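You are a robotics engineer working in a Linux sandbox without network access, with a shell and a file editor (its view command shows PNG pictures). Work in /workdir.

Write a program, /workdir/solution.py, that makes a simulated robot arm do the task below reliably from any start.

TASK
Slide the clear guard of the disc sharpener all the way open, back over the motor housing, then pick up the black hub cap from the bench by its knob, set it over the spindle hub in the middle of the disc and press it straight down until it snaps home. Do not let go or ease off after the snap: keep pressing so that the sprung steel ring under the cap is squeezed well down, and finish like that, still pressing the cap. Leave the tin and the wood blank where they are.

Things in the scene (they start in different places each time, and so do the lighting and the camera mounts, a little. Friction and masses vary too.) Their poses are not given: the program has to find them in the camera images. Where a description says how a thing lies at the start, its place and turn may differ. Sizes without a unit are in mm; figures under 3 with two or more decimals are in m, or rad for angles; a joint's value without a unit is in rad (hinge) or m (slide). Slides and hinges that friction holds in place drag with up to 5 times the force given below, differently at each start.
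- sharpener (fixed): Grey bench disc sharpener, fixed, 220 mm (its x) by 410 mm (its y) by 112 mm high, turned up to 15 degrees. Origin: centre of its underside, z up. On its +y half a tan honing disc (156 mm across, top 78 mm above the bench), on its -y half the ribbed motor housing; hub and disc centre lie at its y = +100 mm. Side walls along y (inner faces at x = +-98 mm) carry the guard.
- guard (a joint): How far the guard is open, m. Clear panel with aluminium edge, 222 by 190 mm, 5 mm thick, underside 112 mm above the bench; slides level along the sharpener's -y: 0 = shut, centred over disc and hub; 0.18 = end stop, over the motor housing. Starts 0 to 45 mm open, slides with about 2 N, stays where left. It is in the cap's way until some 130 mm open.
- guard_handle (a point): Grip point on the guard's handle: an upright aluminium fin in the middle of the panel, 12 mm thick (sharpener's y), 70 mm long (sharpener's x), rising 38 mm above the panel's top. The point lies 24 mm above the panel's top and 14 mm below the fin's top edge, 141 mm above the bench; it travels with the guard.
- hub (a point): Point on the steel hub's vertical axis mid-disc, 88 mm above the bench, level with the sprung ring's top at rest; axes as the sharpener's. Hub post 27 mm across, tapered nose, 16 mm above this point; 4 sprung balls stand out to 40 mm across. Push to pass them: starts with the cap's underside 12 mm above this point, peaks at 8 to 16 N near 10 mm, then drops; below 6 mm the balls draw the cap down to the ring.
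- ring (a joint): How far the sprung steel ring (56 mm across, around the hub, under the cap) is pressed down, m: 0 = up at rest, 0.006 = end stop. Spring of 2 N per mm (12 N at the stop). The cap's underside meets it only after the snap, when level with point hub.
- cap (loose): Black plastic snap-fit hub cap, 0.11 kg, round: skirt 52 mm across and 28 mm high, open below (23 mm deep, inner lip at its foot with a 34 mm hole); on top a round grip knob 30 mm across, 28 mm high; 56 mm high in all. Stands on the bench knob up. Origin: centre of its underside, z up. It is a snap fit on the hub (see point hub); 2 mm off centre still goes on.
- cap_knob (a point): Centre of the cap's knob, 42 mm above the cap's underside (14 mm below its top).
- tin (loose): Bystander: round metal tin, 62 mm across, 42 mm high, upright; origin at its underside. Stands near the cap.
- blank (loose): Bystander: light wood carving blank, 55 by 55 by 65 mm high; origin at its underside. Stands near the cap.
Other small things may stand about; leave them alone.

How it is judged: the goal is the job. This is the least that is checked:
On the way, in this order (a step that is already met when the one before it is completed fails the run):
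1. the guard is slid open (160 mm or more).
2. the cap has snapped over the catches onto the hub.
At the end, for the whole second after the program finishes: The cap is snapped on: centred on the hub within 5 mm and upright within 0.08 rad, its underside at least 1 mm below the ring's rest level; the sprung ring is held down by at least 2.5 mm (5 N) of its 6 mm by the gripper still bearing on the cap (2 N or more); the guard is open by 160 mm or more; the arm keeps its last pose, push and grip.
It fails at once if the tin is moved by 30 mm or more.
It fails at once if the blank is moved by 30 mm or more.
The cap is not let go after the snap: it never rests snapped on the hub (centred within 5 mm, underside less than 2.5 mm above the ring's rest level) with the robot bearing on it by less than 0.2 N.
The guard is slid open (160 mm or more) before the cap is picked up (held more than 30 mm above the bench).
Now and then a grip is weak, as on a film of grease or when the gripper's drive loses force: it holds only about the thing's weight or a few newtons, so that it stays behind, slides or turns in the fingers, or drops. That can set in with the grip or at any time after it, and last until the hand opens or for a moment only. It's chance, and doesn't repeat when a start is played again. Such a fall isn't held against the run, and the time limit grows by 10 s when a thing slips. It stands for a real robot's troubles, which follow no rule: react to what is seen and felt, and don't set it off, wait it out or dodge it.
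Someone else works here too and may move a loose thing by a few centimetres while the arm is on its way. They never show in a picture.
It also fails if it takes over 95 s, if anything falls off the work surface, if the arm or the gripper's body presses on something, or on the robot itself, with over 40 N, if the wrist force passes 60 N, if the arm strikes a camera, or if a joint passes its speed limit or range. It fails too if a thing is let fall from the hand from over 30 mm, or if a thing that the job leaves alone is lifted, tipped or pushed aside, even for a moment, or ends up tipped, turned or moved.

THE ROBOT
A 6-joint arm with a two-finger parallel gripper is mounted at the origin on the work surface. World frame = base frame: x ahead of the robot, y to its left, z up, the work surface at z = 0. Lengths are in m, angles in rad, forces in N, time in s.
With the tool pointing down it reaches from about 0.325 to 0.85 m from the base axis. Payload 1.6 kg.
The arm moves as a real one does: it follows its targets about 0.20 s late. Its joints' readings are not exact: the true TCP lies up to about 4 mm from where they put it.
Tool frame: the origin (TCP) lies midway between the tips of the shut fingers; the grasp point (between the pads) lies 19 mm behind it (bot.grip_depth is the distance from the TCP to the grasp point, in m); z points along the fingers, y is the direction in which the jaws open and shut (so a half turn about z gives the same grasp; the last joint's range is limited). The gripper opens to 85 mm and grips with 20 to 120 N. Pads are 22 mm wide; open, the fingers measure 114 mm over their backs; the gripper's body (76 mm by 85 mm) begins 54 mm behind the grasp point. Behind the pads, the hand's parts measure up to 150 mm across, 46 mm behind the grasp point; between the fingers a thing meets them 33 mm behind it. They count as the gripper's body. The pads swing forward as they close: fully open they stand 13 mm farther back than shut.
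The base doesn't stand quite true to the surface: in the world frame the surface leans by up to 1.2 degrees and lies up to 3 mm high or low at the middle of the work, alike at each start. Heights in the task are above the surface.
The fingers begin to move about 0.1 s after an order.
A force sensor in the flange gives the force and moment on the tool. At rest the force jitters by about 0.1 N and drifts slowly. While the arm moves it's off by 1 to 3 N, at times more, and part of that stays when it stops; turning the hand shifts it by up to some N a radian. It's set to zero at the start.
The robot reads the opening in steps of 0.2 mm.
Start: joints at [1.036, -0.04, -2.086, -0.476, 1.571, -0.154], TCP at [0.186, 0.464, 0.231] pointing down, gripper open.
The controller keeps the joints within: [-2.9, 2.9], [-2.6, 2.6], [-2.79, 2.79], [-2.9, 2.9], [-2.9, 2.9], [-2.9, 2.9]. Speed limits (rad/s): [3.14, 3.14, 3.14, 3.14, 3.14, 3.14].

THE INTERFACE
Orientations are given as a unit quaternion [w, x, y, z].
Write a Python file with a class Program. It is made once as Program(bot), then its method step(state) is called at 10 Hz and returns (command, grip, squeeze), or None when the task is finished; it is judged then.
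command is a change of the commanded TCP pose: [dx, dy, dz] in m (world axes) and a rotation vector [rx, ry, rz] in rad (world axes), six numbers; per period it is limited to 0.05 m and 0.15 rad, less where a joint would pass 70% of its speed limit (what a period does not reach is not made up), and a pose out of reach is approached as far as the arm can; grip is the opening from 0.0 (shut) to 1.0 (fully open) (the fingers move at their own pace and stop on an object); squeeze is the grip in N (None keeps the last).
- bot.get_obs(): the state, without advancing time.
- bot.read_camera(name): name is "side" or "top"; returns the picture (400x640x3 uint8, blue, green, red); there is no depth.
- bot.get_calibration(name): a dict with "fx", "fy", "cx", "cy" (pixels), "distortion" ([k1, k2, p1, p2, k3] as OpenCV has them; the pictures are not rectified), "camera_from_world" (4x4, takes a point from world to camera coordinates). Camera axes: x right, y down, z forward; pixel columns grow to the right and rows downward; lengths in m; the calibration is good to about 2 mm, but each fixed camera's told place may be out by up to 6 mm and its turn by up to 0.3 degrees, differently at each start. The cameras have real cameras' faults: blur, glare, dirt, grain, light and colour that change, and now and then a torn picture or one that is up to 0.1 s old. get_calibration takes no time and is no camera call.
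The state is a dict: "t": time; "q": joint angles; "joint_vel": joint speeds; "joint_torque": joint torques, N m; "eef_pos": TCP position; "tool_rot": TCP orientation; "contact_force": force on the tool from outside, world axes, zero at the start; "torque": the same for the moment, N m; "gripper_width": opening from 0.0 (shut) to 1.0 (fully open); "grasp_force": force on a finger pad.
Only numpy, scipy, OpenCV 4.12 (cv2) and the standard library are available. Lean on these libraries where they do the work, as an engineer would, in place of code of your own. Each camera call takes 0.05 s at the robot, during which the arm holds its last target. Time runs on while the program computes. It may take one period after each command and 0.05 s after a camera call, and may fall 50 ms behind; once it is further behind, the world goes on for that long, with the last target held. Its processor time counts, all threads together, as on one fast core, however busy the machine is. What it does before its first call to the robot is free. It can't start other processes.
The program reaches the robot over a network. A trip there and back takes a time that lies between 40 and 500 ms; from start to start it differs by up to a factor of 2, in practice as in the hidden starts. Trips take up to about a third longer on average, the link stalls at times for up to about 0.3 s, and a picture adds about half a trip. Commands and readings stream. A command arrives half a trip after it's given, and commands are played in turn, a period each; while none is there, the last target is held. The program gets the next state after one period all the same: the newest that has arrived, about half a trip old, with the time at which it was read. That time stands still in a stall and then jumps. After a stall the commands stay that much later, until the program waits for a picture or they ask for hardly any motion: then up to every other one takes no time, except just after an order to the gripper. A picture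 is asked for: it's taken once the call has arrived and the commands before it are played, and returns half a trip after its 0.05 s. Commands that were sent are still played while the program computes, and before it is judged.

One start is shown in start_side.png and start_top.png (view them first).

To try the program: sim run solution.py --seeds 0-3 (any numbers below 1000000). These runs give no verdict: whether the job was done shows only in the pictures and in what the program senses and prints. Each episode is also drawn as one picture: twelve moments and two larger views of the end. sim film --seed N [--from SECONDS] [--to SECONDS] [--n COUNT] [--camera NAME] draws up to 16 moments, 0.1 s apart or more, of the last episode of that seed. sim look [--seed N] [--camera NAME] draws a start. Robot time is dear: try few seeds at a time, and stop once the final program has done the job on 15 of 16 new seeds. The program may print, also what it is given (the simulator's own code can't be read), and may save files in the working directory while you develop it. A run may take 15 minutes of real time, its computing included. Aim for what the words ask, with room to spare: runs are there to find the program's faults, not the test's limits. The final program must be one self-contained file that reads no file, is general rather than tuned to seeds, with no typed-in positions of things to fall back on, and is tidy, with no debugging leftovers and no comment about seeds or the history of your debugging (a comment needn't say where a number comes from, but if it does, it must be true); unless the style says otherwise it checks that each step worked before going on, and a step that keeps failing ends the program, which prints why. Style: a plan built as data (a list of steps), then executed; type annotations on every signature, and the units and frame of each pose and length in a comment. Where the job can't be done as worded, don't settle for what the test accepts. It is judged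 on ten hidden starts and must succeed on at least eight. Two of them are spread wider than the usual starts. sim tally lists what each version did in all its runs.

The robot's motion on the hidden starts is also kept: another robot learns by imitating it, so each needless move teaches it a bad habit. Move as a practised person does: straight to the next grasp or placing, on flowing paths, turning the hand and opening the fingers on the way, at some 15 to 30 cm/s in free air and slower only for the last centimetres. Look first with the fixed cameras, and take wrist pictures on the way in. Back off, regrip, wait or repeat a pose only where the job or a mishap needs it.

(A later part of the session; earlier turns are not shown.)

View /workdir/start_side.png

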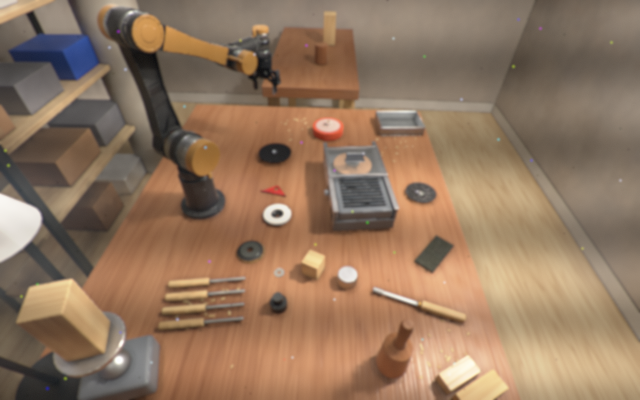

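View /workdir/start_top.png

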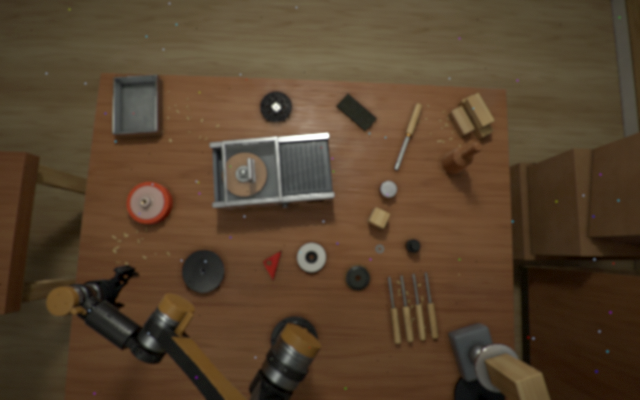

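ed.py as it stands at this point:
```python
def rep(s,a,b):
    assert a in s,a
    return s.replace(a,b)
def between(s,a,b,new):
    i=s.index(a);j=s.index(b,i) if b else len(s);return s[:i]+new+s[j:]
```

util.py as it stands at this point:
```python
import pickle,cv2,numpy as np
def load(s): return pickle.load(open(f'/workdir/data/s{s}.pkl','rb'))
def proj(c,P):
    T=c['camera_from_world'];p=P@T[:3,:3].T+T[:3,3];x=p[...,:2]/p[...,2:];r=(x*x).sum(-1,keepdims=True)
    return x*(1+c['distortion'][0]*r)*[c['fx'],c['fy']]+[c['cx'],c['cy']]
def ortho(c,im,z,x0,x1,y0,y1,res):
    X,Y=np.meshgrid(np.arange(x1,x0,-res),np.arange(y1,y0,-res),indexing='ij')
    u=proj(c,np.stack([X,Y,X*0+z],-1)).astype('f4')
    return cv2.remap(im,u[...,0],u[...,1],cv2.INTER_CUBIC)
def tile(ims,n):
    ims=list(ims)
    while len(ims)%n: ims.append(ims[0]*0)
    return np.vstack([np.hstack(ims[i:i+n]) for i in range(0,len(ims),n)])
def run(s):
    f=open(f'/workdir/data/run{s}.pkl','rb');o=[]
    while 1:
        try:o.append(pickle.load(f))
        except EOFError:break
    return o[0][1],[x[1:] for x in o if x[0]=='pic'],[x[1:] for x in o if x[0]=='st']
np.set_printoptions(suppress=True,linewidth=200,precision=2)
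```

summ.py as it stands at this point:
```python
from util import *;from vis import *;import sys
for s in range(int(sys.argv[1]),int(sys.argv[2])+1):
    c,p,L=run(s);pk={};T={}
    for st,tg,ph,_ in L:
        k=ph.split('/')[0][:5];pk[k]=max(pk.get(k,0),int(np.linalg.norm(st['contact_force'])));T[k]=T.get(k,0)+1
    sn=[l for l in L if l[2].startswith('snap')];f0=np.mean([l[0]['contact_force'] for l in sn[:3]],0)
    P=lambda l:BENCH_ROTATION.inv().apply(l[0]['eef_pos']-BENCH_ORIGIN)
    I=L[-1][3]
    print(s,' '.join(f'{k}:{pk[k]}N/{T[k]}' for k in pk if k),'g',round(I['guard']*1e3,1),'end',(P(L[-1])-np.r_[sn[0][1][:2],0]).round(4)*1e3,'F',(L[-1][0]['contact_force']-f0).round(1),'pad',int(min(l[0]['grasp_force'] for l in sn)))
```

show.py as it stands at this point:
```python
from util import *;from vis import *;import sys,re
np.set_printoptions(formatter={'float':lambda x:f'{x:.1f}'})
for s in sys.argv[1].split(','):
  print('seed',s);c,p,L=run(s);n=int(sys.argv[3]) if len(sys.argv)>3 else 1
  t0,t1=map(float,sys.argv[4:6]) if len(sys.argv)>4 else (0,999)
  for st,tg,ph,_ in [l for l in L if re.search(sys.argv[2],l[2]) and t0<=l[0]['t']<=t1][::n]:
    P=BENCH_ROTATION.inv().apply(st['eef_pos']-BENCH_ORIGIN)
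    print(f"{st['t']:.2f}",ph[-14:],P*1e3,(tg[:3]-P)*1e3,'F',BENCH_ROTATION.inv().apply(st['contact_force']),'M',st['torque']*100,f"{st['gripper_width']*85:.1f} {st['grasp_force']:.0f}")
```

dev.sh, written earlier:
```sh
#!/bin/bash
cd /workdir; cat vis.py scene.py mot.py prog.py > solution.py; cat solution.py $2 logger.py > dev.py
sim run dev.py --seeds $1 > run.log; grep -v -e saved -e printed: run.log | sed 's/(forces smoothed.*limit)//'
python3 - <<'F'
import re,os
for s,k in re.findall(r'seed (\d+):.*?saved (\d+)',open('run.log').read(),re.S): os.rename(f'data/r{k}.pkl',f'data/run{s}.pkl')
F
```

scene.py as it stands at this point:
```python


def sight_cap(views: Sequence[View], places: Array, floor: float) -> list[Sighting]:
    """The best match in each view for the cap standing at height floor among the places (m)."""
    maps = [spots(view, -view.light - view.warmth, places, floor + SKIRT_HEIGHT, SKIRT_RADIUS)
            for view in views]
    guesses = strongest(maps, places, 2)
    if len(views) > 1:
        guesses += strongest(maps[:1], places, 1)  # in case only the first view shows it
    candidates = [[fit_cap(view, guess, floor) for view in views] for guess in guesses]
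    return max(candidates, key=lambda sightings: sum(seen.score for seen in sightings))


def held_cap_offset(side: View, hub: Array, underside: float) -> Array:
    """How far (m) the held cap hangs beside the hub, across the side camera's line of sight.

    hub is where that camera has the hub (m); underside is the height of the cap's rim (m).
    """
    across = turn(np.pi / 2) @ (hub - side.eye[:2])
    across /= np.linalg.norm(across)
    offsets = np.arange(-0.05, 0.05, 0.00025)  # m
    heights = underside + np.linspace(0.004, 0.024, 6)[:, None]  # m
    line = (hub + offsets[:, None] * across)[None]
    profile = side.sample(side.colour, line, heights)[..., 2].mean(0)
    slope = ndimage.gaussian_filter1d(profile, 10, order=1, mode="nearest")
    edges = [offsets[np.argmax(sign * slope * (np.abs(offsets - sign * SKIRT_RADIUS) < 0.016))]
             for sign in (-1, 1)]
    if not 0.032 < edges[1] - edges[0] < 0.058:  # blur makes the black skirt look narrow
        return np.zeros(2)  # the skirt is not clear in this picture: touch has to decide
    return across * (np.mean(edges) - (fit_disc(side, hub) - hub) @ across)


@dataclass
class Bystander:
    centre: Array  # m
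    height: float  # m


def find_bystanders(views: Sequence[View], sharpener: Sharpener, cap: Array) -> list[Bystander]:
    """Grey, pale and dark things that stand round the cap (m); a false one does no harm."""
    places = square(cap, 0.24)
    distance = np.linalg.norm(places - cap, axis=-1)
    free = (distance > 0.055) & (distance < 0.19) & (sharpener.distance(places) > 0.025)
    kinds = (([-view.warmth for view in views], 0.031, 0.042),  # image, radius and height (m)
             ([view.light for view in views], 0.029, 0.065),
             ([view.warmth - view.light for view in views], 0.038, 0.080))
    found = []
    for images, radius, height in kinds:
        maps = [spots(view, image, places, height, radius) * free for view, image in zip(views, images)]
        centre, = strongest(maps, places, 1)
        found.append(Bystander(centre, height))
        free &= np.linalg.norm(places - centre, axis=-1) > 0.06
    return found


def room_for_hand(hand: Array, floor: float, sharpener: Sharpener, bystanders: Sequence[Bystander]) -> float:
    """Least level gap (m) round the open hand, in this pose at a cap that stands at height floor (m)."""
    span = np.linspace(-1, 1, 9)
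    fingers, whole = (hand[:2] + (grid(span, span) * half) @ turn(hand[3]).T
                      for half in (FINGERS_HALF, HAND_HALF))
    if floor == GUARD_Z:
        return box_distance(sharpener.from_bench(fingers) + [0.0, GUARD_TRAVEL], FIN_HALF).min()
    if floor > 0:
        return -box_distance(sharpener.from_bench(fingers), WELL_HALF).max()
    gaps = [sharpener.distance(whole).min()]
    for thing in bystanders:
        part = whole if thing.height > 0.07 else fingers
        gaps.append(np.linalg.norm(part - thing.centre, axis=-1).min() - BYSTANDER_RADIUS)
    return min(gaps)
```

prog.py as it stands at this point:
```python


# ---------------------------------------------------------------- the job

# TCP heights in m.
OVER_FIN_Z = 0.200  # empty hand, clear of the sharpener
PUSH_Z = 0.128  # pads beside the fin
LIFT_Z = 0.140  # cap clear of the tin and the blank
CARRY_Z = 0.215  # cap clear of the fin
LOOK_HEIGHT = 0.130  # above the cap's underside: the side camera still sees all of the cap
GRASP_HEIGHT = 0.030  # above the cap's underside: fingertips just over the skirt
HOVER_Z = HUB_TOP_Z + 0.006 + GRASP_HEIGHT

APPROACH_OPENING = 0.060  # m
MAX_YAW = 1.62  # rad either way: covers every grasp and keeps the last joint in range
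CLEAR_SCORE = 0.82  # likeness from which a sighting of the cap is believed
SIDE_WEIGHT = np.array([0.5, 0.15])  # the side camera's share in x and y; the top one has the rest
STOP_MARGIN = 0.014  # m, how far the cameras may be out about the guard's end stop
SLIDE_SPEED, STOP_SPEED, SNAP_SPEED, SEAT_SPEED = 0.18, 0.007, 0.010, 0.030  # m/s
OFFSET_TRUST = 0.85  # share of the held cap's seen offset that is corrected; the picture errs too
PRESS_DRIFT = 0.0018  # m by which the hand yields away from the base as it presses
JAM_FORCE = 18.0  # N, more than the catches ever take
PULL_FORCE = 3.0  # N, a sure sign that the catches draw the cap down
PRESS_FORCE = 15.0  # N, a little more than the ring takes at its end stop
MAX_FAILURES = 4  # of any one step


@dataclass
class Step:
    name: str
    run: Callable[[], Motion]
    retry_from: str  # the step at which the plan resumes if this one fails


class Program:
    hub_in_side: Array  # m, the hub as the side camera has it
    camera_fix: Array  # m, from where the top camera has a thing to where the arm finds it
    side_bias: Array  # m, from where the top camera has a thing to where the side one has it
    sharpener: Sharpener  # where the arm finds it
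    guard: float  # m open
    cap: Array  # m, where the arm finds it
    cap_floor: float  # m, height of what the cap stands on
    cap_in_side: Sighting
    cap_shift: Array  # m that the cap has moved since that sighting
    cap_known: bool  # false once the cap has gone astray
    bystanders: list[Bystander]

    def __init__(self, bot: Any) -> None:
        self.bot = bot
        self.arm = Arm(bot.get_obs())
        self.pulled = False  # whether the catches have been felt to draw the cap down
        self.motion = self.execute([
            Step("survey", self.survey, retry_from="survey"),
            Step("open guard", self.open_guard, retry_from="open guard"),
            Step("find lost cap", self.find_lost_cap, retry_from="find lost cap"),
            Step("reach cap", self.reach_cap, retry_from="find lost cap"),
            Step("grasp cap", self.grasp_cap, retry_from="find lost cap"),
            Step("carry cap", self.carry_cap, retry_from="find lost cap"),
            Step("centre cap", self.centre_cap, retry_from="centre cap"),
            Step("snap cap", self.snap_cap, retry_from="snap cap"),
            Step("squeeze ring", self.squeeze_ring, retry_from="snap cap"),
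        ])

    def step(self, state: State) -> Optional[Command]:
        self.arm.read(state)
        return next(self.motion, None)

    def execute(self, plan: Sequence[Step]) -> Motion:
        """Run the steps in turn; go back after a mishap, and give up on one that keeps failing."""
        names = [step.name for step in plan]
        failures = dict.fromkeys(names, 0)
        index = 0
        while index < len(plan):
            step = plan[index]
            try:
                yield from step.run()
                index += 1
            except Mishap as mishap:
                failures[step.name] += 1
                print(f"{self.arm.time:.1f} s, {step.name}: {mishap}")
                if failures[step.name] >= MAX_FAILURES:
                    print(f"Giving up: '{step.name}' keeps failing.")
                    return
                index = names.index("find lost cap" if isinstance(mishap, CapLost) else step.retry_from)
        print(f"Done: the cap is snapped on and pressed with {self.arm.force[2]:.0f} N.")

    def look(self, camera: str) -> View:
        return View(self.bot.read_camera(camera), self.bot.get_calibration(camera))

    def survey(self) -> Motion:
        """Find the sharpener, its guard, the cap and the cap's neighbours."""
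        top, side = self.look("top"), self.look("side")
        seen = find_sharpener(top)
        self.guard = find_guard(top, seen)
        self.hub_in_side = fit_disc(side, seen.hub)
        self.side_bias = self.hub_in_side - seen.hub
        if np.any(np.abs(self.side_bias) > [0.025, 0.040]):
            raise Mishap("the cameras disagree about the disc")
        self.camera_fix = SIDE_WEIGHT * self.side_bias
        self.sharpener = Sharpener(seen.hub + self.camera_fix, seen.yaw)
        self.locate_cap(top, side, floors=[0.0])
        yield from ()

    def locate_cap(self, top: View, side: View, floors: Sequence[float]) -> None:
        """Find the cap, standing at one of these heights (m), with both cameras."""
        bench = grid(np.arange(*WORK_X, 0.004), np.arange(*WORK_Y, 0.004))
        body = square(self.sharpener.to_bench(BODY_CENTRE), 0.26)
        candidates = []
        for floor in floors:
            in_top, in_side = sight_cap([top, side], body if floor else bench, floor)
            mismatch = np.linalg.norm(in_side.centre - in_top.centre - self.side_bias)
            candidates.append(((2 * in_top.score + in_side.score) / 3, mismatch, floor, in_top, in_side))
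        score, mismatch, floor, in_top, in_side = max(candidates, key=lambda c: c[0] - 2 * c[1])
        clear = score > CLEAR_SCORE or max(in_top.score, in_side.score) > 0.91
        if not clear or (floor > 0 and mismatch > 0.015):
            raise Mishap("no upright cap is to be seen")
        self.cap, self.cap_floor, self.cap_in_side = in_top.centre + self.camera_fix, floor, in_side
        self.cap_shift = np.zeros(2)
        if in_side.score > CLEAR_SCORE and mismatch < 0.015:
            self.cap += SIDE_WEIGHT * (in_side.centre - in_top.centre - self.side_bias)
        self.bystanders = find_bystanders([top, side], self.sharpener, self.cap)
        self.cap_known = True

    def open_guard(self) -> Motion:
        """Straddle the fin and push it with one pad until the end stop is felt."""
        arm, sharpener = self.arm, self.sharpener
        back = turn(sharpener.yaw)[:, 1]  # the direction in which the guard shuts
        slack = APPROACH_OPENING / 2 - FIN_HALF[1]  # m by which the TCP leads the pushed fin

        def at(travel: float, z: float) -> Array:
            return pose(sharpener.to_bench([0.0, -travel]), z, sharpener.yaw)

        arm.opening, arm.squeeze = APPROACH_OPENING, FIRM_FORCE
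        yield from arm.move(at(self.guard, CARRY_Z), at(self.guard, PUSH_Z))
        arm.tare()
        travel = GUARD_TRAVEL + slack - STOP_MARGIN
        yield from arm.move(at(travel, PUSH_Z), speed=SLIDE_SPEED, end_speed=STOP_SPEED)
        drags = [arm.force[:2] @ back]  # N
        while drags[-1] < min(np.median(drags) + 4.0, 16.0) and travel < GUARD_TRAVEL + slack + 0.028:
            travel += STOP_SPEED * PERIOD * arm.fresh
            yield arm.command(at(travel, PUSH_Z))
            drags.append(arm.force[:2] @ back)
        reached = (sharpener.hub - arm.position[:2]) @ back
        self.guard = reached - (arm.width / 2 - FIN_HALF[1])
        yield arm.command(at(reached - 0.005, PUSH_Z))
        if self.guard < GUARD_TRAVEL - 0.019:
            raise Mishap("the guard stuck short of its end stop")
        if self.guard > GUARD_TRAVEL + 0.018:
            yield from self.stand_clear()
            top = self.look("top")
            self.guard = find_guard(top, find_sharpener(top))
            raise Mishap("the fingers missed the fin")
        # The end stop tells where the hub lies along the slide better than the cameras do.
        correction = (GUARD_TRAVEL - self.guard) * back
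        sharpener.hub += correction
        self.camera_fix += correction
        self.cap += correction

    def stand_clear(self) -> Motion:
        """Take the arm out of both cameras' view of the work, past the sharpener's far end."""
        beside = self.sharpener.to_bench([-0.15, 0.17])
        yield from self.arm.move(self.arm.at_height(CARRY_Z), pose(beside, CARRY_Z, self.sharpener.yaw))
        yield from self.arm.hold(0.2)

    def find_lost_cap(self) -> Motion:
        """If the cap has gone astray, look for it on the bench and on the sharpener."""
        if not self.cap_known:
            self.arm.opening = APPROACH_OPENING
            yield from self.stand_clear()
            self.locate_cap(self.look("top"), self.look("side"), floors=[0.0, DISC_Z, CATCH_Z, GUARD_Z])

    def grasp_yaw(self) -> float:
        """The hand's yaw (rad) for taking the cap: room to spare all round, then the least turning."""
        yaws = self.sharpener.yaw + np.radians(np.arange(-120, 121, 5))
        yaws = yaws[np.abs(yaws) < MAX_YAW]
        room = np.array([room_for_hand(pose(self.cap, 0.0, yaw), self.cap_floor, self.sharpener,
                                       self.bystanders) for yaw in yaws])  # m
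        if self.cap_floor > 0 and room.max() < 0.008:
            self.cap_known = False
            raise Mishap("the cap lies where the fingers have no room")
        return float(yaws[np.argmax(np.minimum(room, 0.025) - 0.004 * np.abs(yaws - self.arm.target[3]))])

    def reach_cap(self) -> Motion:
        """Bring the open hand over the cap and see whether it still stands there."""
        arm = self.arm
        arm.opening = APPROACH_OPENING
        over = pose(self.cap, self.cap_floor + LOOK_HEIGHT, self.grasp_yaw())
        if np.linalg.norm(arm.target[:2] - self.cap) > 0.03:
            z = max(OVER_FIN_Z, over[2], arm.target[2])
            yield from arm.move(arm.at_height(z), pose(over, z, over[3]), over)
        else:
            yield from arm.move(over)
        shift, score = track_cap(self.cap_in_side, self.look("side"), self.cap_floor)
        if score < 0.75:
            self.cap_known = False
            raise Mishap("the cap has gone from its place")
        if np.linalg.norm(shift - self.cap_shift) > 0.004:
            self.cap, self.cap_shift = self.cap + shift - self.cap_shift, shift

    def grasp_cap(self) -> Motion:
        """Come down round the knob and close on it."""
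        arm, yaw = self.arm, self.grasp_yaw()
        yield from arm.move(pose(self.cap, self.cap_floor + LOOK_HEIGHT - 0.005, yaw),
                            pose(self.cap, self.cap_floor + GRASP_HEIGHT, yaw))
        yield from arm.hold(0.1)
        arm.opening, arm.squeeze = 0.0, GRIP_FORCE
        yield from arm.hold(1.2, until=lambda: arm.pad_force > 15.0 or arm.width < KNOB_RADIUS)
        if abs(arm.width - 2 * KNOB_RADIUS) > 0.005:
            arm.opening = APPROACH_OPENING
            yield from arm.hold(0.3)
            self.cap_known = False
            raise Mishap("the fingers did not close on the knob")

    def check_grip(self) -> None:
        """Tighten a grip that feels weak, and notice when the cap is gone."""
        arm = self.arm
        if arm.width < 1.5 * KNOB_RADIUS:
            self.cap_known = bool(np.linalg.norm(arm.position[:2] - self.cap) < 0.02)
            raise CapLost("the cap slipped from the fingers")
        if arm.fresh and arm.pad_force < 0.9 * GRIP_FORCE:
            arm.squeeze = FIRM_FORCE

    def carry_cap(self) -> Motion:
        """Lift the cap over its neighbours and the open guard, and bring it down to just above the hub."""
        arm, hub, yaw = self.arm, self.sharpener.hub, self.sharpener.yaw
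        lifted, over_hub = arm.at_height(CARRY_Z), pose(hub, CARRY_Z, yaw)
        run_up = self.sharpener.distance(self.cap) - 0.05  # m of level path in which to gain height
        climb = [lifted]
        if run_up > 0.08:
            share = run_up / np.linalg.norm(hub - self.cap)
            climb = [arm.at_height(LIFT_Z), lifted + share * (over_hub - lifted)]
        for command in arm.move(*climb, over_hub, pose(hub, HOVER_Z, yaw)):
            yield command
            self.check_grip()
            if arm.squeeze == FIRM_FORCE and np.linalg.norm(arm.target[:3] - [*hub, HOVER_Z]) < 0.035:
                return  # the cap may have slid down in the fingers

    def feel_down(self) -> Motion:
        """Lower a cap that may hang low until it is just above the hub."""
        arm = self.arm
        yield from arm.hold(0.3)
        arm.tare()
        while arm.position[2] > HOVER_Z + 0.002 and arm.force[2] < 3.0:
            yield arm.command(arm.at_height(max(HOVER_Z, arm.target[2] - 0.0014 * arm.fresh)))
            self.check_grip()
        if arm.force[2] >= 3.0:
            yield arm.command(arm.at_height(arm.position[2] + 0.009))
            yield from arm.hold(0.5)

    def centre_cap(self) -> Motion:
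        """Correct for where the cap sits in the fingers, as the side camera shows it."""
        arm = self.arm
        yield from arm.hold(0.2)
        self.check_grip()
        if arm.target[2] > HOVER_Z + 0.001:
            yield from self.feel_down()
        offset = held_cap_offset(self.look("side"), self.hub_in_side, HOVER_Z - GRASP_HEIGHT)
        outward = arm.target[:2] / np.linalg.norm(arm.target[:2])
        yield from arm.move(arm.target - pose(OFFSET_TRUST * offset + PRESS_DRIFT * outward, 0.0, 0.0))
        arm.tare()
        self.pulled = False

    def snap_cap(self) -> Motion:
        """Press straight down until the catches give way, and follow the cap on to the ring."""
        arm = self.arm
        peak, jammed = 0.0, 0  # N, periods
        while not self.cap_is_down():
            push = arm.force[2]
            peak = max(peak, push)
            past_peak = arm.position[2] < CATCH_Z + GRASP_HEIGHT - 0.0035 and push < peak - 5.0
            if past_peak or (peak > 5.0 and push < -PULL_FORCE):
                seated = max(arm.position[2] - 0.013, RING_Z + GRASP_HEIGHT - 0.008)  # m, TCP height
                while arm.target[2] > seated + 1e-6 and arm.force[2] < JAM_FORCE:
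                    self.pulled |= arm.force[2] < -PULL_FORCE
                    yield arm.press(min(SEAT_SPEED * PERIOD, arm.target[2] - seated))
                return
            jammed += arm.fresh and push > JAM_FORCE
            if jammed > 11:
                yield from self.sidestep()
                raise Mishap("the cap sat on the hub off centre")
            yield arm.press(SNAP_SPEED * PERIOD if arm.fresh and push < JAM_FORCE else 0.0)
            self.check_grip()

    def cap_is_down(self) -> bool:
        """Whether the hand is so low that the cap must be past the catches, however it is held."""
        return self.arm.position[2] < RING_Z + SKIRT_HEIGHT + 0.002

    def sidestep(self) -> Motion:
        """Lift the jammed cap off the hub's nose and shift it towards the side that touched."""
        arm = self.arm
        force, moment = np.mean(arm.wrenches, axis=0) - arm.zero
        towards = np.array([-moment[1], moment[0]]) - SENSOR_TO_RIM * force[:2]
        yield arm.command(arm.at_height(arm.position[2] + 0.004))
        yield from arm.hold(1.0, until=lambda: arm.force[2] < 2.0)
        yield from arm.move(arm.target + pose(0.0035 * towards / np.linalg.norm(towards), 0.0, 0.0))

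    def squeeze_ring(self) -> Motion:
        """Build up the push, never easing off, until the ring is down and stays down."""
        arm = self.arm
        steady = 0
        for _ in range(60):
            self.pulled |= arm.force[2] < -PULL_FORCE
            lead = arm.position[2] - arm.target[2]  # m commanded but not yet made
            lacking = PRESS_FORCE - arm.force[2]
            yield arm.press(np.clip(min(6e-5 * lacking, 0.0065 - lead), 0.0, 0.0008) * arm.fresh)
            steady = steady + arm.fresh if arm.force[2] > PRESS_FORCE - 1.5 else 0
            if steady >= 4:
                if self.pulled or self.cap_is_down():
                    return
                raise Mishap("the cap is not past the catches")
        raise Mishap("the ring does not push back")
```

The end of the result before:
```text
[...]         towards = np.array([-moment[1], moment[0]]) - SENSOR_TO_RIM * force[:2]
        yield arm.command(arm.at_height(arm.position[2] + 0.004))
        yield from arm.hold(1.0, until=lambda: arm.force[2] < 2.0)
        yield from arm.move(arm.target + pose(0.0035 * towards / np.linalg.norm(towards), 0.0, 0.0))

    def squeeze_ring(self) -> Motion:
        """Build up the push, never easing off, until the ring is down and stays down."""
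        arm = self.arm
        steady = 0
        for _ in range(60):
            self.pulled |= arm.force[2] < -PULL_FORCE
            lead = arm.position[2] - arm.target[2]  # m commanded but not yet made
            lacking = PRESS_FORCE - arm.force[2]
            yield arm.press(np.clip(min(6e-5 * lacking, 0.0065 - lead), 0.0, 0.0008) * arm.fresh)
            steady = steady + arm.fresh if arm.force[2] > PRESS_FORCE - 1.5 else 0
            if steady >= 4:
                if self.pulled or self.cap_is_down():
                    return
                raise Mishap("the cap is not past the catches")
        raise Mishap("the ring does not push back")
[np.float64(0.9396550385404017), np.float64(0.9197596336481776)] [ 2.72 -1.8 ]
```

```bash
cd /workdir; python3 - <<'E'
from ed import *
s=open('scene.py').read()
s=between(s,"    guesses = strongest(maps, places, 2)","    candidates","    guesses = strongest(maps, places, 2)\n    guesses += strongest(maps[:1], places, 1)  # in case only the first view shows it\n")
open('scene.py','w').write(s)
s=open('prog.py').read()
s=rep(s,"self.motion = self.execute([","plan = [");s=rep(s,"        ])\n","        ]\n        self.motion = self.execute(plan)\n")
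s=rep(s,"while arm.position[2] > HOVER_Z + 0.002 and","while arm.target[2] > HOVER_Z and")
s=rep(s,"        if arm.force[2] >= 3.0:","        yield from arm.hold(0.4, until=lambda: arm.force[2] >= 3.0)\n        if arm.force[2] >= 3.0:")
s=rep(s,"class Program:\n",'class Program:\n    """Builds the plan, then plays it one command per period."""\n\n')
open('prog.py','w').write(s)
from util import *
for k,t in {2:9.4,3:4.3,8:9.5,9:9.1,13:9.0,16:6.9,18:9.1}.items():
    c,p,L=run(k);l=min(L,key=lambda l:abs(l[0]['t']-t));cap=L[0][3].get('cap',np.array([.624,-.19]));print(k,l[0]['eef_pos'],np.linalg.norm(l[0]['eef_pos']-np.r_[cap,.028]).round(3),p[2][2]['t'])
E
./dev.sh 100-107 |grep -v drawn; python3 summ.py 100 107
```

```text
2 [ 0.61 -0.15  0.18] 0.159 9.7917
3 [0.53 0.05 0.13] 0.296 7.5833
8 [ 0.37 -0.41  0.19] 0.162 9.975
9 [ 0.45 -0.16  0.18] 0.154 9.5
13 [ 0.53 -0.03  0.2 ] 0.25 10.0583
16 [ 0.54 -0.19  0.2 ] 0.237 7.8833
18 [ 0.57 -0.35  0.2 ] 0.183 9.725
seed 100: ran (20.58 s, 0.4 s of it while the program computed)
  peaks : {'wrist_N': 26.0, 'joint_speed': 0.3}
    Done: the cap is snapped on and pressed with 17 N.
seed 101: ran (44.88 s, 2.33 s of it while the program computed)
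  peaks : {'wrist_N': 17.91, 'joint_speed': 0.31}
    15.7 s, snap cap: the cap slipped from the fingers
    22.5 s, grasp cap: the fingers did not close on the knob
    29.4 s, grasp cap: the fingers did not close on the knob
    36.6 s, grasp cap: the fingers did not close on the knob
    43.4 s, grasp cap: the fingers did not close on the knob
    Giving up: 'grasp cap' keeps failing.
seed 102: ran (20.12 s, 0.48 s of it while the program computed)
  peaks : {'wrist_N': 23.57, 'joint_speed': 0.4}; upsets: ['cap was moved 26 mm at 8.4 s']
    Done: the cap is snapped on and pressed with 16 N.
seed 103: ran (22.47 s, 0.53 s of it while the program computed)
  peaks : {'wrist_N': 16.99, 'joint_speed': 0.31}; upsets: ['cap was moved 18 mm at 10.6 s']
    Done: the cap is snapped on and pressed with 17 N.
seed 104: ran (19.68 s, 0.28 s of it while the program computed)
  peaks : {'wrist_N': 24.64, 'joint_speed': 0.32}
    Done: the cap is snapped on and pressed with 16 N.
seed 105: ran (21.45 s, 0.34 s of it while the program computed)
  peaks : {'wrist_N': 22.05, 'joint_speed': 0.26}; upsets: ['cap was moved 29 mm at 9.8 s']
    Done: the cap is snapped on and pressed with 17 N.
seed 106: ran (19.62 s, 0.36 s of it while the program computed)
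  peaks : {'wrist_N': 24.15, 'joint_speed': 0.22}
    Done: the cap is snapped on and pressed with 16 N.
seed 107: ran (19.61 s, 0.26 s of it while the program computed)
  peaks : {'wrist_N': 16.42, 'joint_speed': 0.18}
    Done: the cap is snapped on and pressed with 16 N.
8 run
100 open_:13N/49 reach:25N/30 grasp:4N/16 carry:8N/38 centr:4N/4 snap_:12N/24 squee:16N/12 g 167.2 end [  2.5   1.3 112.1] F [-4.  -1.2 16.5] pad 39
101 open_:12N/59 reach:19N/89 grasp:19N/92 carry:8N/28 centr:4N/5 snap_:4N/10 find_:14N/81 g 174.5 end [ 76.3 -13.4 132.7] F [ 0.1 -0.1  9.6] pad 8
102 open_:16N/62 reach:23N/20 grasp:1N/24 carry:6N/29 centr:1N/5 snap_:13N/22 squee:16N/11 g 178.3 end [  1.9   1.  112.6] F [-4.5 -1.  16.5] pad 39
103 open_:9N/81 reach:14N/23 grasp:2N/16 carry:6N/31 centr:2N/4 snap_:13N/26 squee:15N/13 g 189.5 end [  3.1   1.5 112.3] F [-3.4 -0.5 17. ] pad 39
104 open_:18N/60 reach:23N/23 grasp:2N/15 carry:5N/32 centr:1N/4 snap_:13N/24 squee:16N/11 g 175.1 end [  2.5   1.2 112.5] F [-4.  -1.2 16.2] pad 39
105 open_:14N/69 reach:21N/23 grasp:5N/19 carry:8N/31 centr:4N/5 snap_:11N/23 squee:16N/12 g 182.9 end [  2.3   1.3 113.1] F [-4.1 -1.8 16.8] pad 39
106 open_:16N/61 reach:24N/22 grasp:4N/15 carry:7N/30 centr:4N/4 snap_:13N/23 squee:15N/11 g 173.4 end [  1.9   1.1 112.2] F [-5.3 -0.6 15.8] pad 39
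107 open_:10N/51 reach:17N/25 grasp:7N/16 carry:6N/33 centr:2N/4 snap_:12N/23 squee:15N/13 g 169.0 end [  2.4   1.1 112.4] F [-4.2 -1.4 15.9] pad 39
```

```bash
cd /workdir; cp data/run101.pkl data/run901.pkl; python3 show.py 101 . 1 11 16.2 | cut -c1-135; sim film --seed 101 --from 14.5 --to 22.5 --n 8; python3 - <<'E'
from util import *
c,p,L=run(101);i=[j for j,x in enumerate(p) if x[0]=='top'][1];print([(x[0],x[2]['t']) for x in p[:7]],L[-1][3]['cap_floor'])
z=lambda im,a,b:cv2.resize(im[a:a+120,b:b+150],None,fx=4,fy=4,interpolation=cv2.INTER_CUBIC)
cv2.imwrite('pics/a.png',np.hstack([z(p[3][1],110,270),z(p[i][1],120,190),z(p[i+1][1],110,270)]))
E
cp $(ls -t pics/film_*_101.png | tail -1) pics/b.png
```

View /workdir/pics/a.png

View /workdir/pics/b.png

```text
seed 101
11.06 grasp_cap/hold [561.6 -158.8 30.4] [-0.0 -0.6 -0.4] F [4.2 -5.3 0.0] M [9.2 7.8 25.7] 40.6 0
11.15 carry_cap [561.9 -158.9 30.5] [-0.4 -0.5 2.4] F [4.5 -6.0 0.8] M [8.7 3.8 27.0] 28.6 40
11.25 carry_cap [561.9 -158.9 30.5] [-0.4 -0.5 11.0] F [3.9 -5.5 2.3] M [8.1 4.3 26.8] 28.6 40
11.36 carry_cap [561.9 -159.0 30.4] [-0.4 -0.4 25.2] F [3.8 -4.4 4.1] M [25.7 7.1 25.7] 28.6 40
11.46 carry_cap [561.9 -159.0 30.4] [-0.4 -0.4 45.2] F [4.4 -3.9 4.9] M [32.6 -3.7 26.1] 28.6 40
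11.53 carry_cap [561.0 -159.0 30.6] [0.5 -0.4 70.6] F [4.0 -6.2 -1.2] M [7.9 5.5 27.7] 28.6 40
11.65 carry_cap [560.0 -158.8 36.0] [1.5 -0.6 92.4] F [3.2 -5.5 -1.7] M [8.8 6.0 24.5] 28.6 40
11.76 carry_cap [559.5 -158.7 47.7] [2.0 -0.2 107.7] F [3.2 -5.6 -1.9] M [12.3 7.2 24.9] 28.6 40
11.86 carry_cap [559.6 -158.7 64.1] [2.3 4.7 114.3] F [3.4 -5.5 -1.6] M [10.3 7.8 27.8] 28.6 40
11.96 carry_cap [560.1 -158.9 85.9] [2.6 15.9 110.5] F [3.0 -5.4 -2.0] M [9.8 5.4 23.7] 28.6 40
12.05 carry_cap [560.5 -159.0 108.7] [3.4 33.2 99.6] F [4.1 -5.4 -0.7] M [8.7 8.6 26.4] 28.6 40
12.16 carry_cap [560.8 -158.9 136.8] [4.7 55.7 77.4] F [4.2 -6.0 -0.2] M [8.7 6.9 28.9] 28.6 40
12.23 carry_cap [560.7 -158.2 155.3] [6.8 81.8 59.7] F [4.1 -7.0 -0.6] M [9.8 6.4 29.1] 28.6 40
12.36 carry_cap [560.9 -149.9 181.2] [8.5 100.8 33.8] F [5.4 -5.8 -1.3] M [5.9 7.0 26.0] 28.6 40
12.46 carry_cap [561.9 -136.1 196.4] [9.5 114.2 18.6] F [4.5 -5.8 -0.4] M [5.2 7.3 28.0] 28.6 40
12.56 carry_cap [563.4 -116.9 205.9] [9.9 122.2 9.1] F [4.0 -5.4 -1.2] M [7.1 7.3 22.2] 28.6 40
12.65 carry_cap [565.3 -95.5 210.3] [10.0 128.0 4.7] F [4.2 -4.3 -1.0] M [7.8 8.5 21.7] 28.6 40
12.75 carry_cap [568.2 -70.0 213.3] [9.1 129.7 1.7] F [4.8 -3.7 -0.7] M [6.2 9.4 22.2] 28.6 40
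12.86 carry_cap [570.5 -41.1 214.0] [8.7 128.0 1.0] F [4.3 -4.0 -0.1] M [6.8 8.1 18.8] 28.6 40
12.95 carry_cap [571.5 -16.0 213.8] [9.6 130.2 1.2] F [4.6 -3.7 -1.9] M [7.4 11.3 17.2] 28.6 40
13.03 carry_cap [573.0 6.9 214.2] [10.2 134.6 0.8] F [4.9 -2.2 -0.4] M [3.5 8.2 15.4] 28.6 40
13.16 carry_cap [575.6 41.1 214.4] [9.5 127.4 -0.8] F [5.3 -2.9 -1.3] M [6.6 11.4 15.5] 28.6 40
13.26 carry_cap [577.7 68.2 214.5] [9.0 123.5 -6.6] F [4.1 -1.6 -1.4] M [4.7 10.2 11.4] 28.6 40
13.35 carry_cap [579.6 93.0 214.5] [8.2 113.8 -16.8] F [4.5 -2.1 -0.8] M [5.1 11.1 10.4] 28.6 40
13.46 carry_cap [581.9 122.4 214.5] [6.4 91.0 -30.7] F [4.8 -2.2 -0.4] M [2.6 9.1 9.5] 28.6 40
13.56 carry_cap [584.0 149.2 213.3] [4.4 64.7 -47.6] F [4.4 -2.0 -1.0] M [3.5 9.3 7.1] 28.6 40
13.65 carry_cap [584.7 172.6 209.4] [3.6 41.4 -58.0] F [4.3 0.4 -0.9] M [24.3 12.8 5.3] 28.6 40
13.72 carry_cap [585.7 187.5 204.2] [2.6 26.4 -61.3] F [2.9 -0.3 -0.4] M [9.4 5.8 2.1] 28.6 40
13.86 carry_cap [587.5 204.5 190.3] [0.9 9.4 -50.3] F [3.4 -0.0 -0.5] M [7.8 6.2 2.8] 28.6 40
13.93 entre_cap/hold [588.5 209.0 180.1] [-0.1 4.9 -40.1] F [3.8 0.1 -0.8] M [3.5 7.1 5.9] 28.6 40
14.04 entre_cap/hold [588.4 211.6 163.8] [-0.0 2.3 -23.8] F [3.1 -0.6 -2.2] M [-0.3 5.4 5.3] 28.6 40
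14.15 entre_cap/move [588.3 212.3 151.5] [-1.7 1.6 -11.5] F [3.6 -1.0 -2.3] M [0.9 8.7 3.3] 28.6 40
14.53 entre_cap/move [588.5 213.4 140.4] [-6.2 0.6 -0.4] F [3.7 -0.8 -1.2] M [1.5 7.0 3.1] 29.3 13
14.64 entre_cap/move [588.4 214.1 140.3] [-7.7 -0.2 -0.3] F [3.6 -0.2 -0.3] M [-0.0 5.5 5.7] 29.3 9
14.73 snap_cap [588.2 214.3 140.1] [-7.5 -0.3 -1.1] F [3.4 -0.1 1.3] M [0.1 -2.5 2.5] 29.3 8
14.82 snap_cap [586.7 214.3 138.9] [-6.0 -0.3 -0.9] F [3.8 0.2 1.5] M [2.2 -6.4 4.5] 29.3 11
14.92 snap_cap [584.1 214.2 138.6] [-3.5 -0.3 -1.6] F [4.4 -0.3 0.8] M [1.5 1.2 4.0] 29.3 11
15.03 snap_cap [581.7 214.3 138.6] [-1.1 -0.3 -2.6] F [3.9 -0.1 0.1] M [-1.5 3.9 4.7] 29.3 11
15.14 snap_cap [580.8 214.3 138.5] [-0.2 -0.4 -3.5] F [4.2 -0.6 1.1] M [-1.2 4.3 3.5] 29.3 11
15.23 snap_cap [580.8 214.3 138.4] [-0.1 -0.4 -4.4] F [3.6 -0.6 1.7] M [-2.1 5.3 3.6] 29.3 11
15.34 snap_cap [580.8 214.3 138.3] [-0.1 -0.4 -5.3] F [3.9 -0.4 1.3] M [1.5 6.0 3.6] 29.3 11
15.44 snap_cap [580.8 214.3 137.9] [-0.2 -0.4 -5.9] F [3.6 -0.3 1.6] M [1.7 11.4 4.7] 29.3 11
15.54 snap_cap [580.7 214.3 136.5] [-0.0 -0.3 -5.5] F [3.4 0.3 1.3] M [4.7 13.8 4.7] 29.3 12
15.63 snap_cap [580.5 214.2 135.1] [0.1 -0.3 -5.1] F [3.1 0.1 1.1] M [2.1 12.1 6.7] 29.3 11
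15.74 ap/stand_clear [580.3 214.1 133.4] [0.3 -0.2 -0.5] F [3.6 -0.4 0.8] M [-0.9 3.8 5.0] 17.9 0
15.82 ap/stand_clear [580.4 214.1 132.5] [0.3 -0.2 9.1] F [3.3 -0.3 0.4] M [-1.4 6.4 4.3] 4.7 0
15.94 ap/stand_clear [580.4 214.2 131.3] [0.2 -0.2 24.9] F [3.3 -0.6 0.6] M [-2.7 5.3 2.9] 0.0 0
16.04 ap/stand_clear [580.4 214.1 130.8] [0.2 -0.2 44.2] F [3.6 -0.5 0.6] M [-0.5 5.4 3.7] 4.7 0
16.13 ap/stand_clear [579.7 214.0 130.7] [-1.4 2.5 58.6] F [3.5 -0.1 -0.2] M [0.6 5.9 4.4] 18.3 0
picture: /workdir/pics/part_0_101.png
[('top', 0.2), ('side', 0.475), ('side', 9.5917), ('side', 14.4417), ('top', 17.925), ('side', 18.1917), ('side', 20.5333)] 0.1
```

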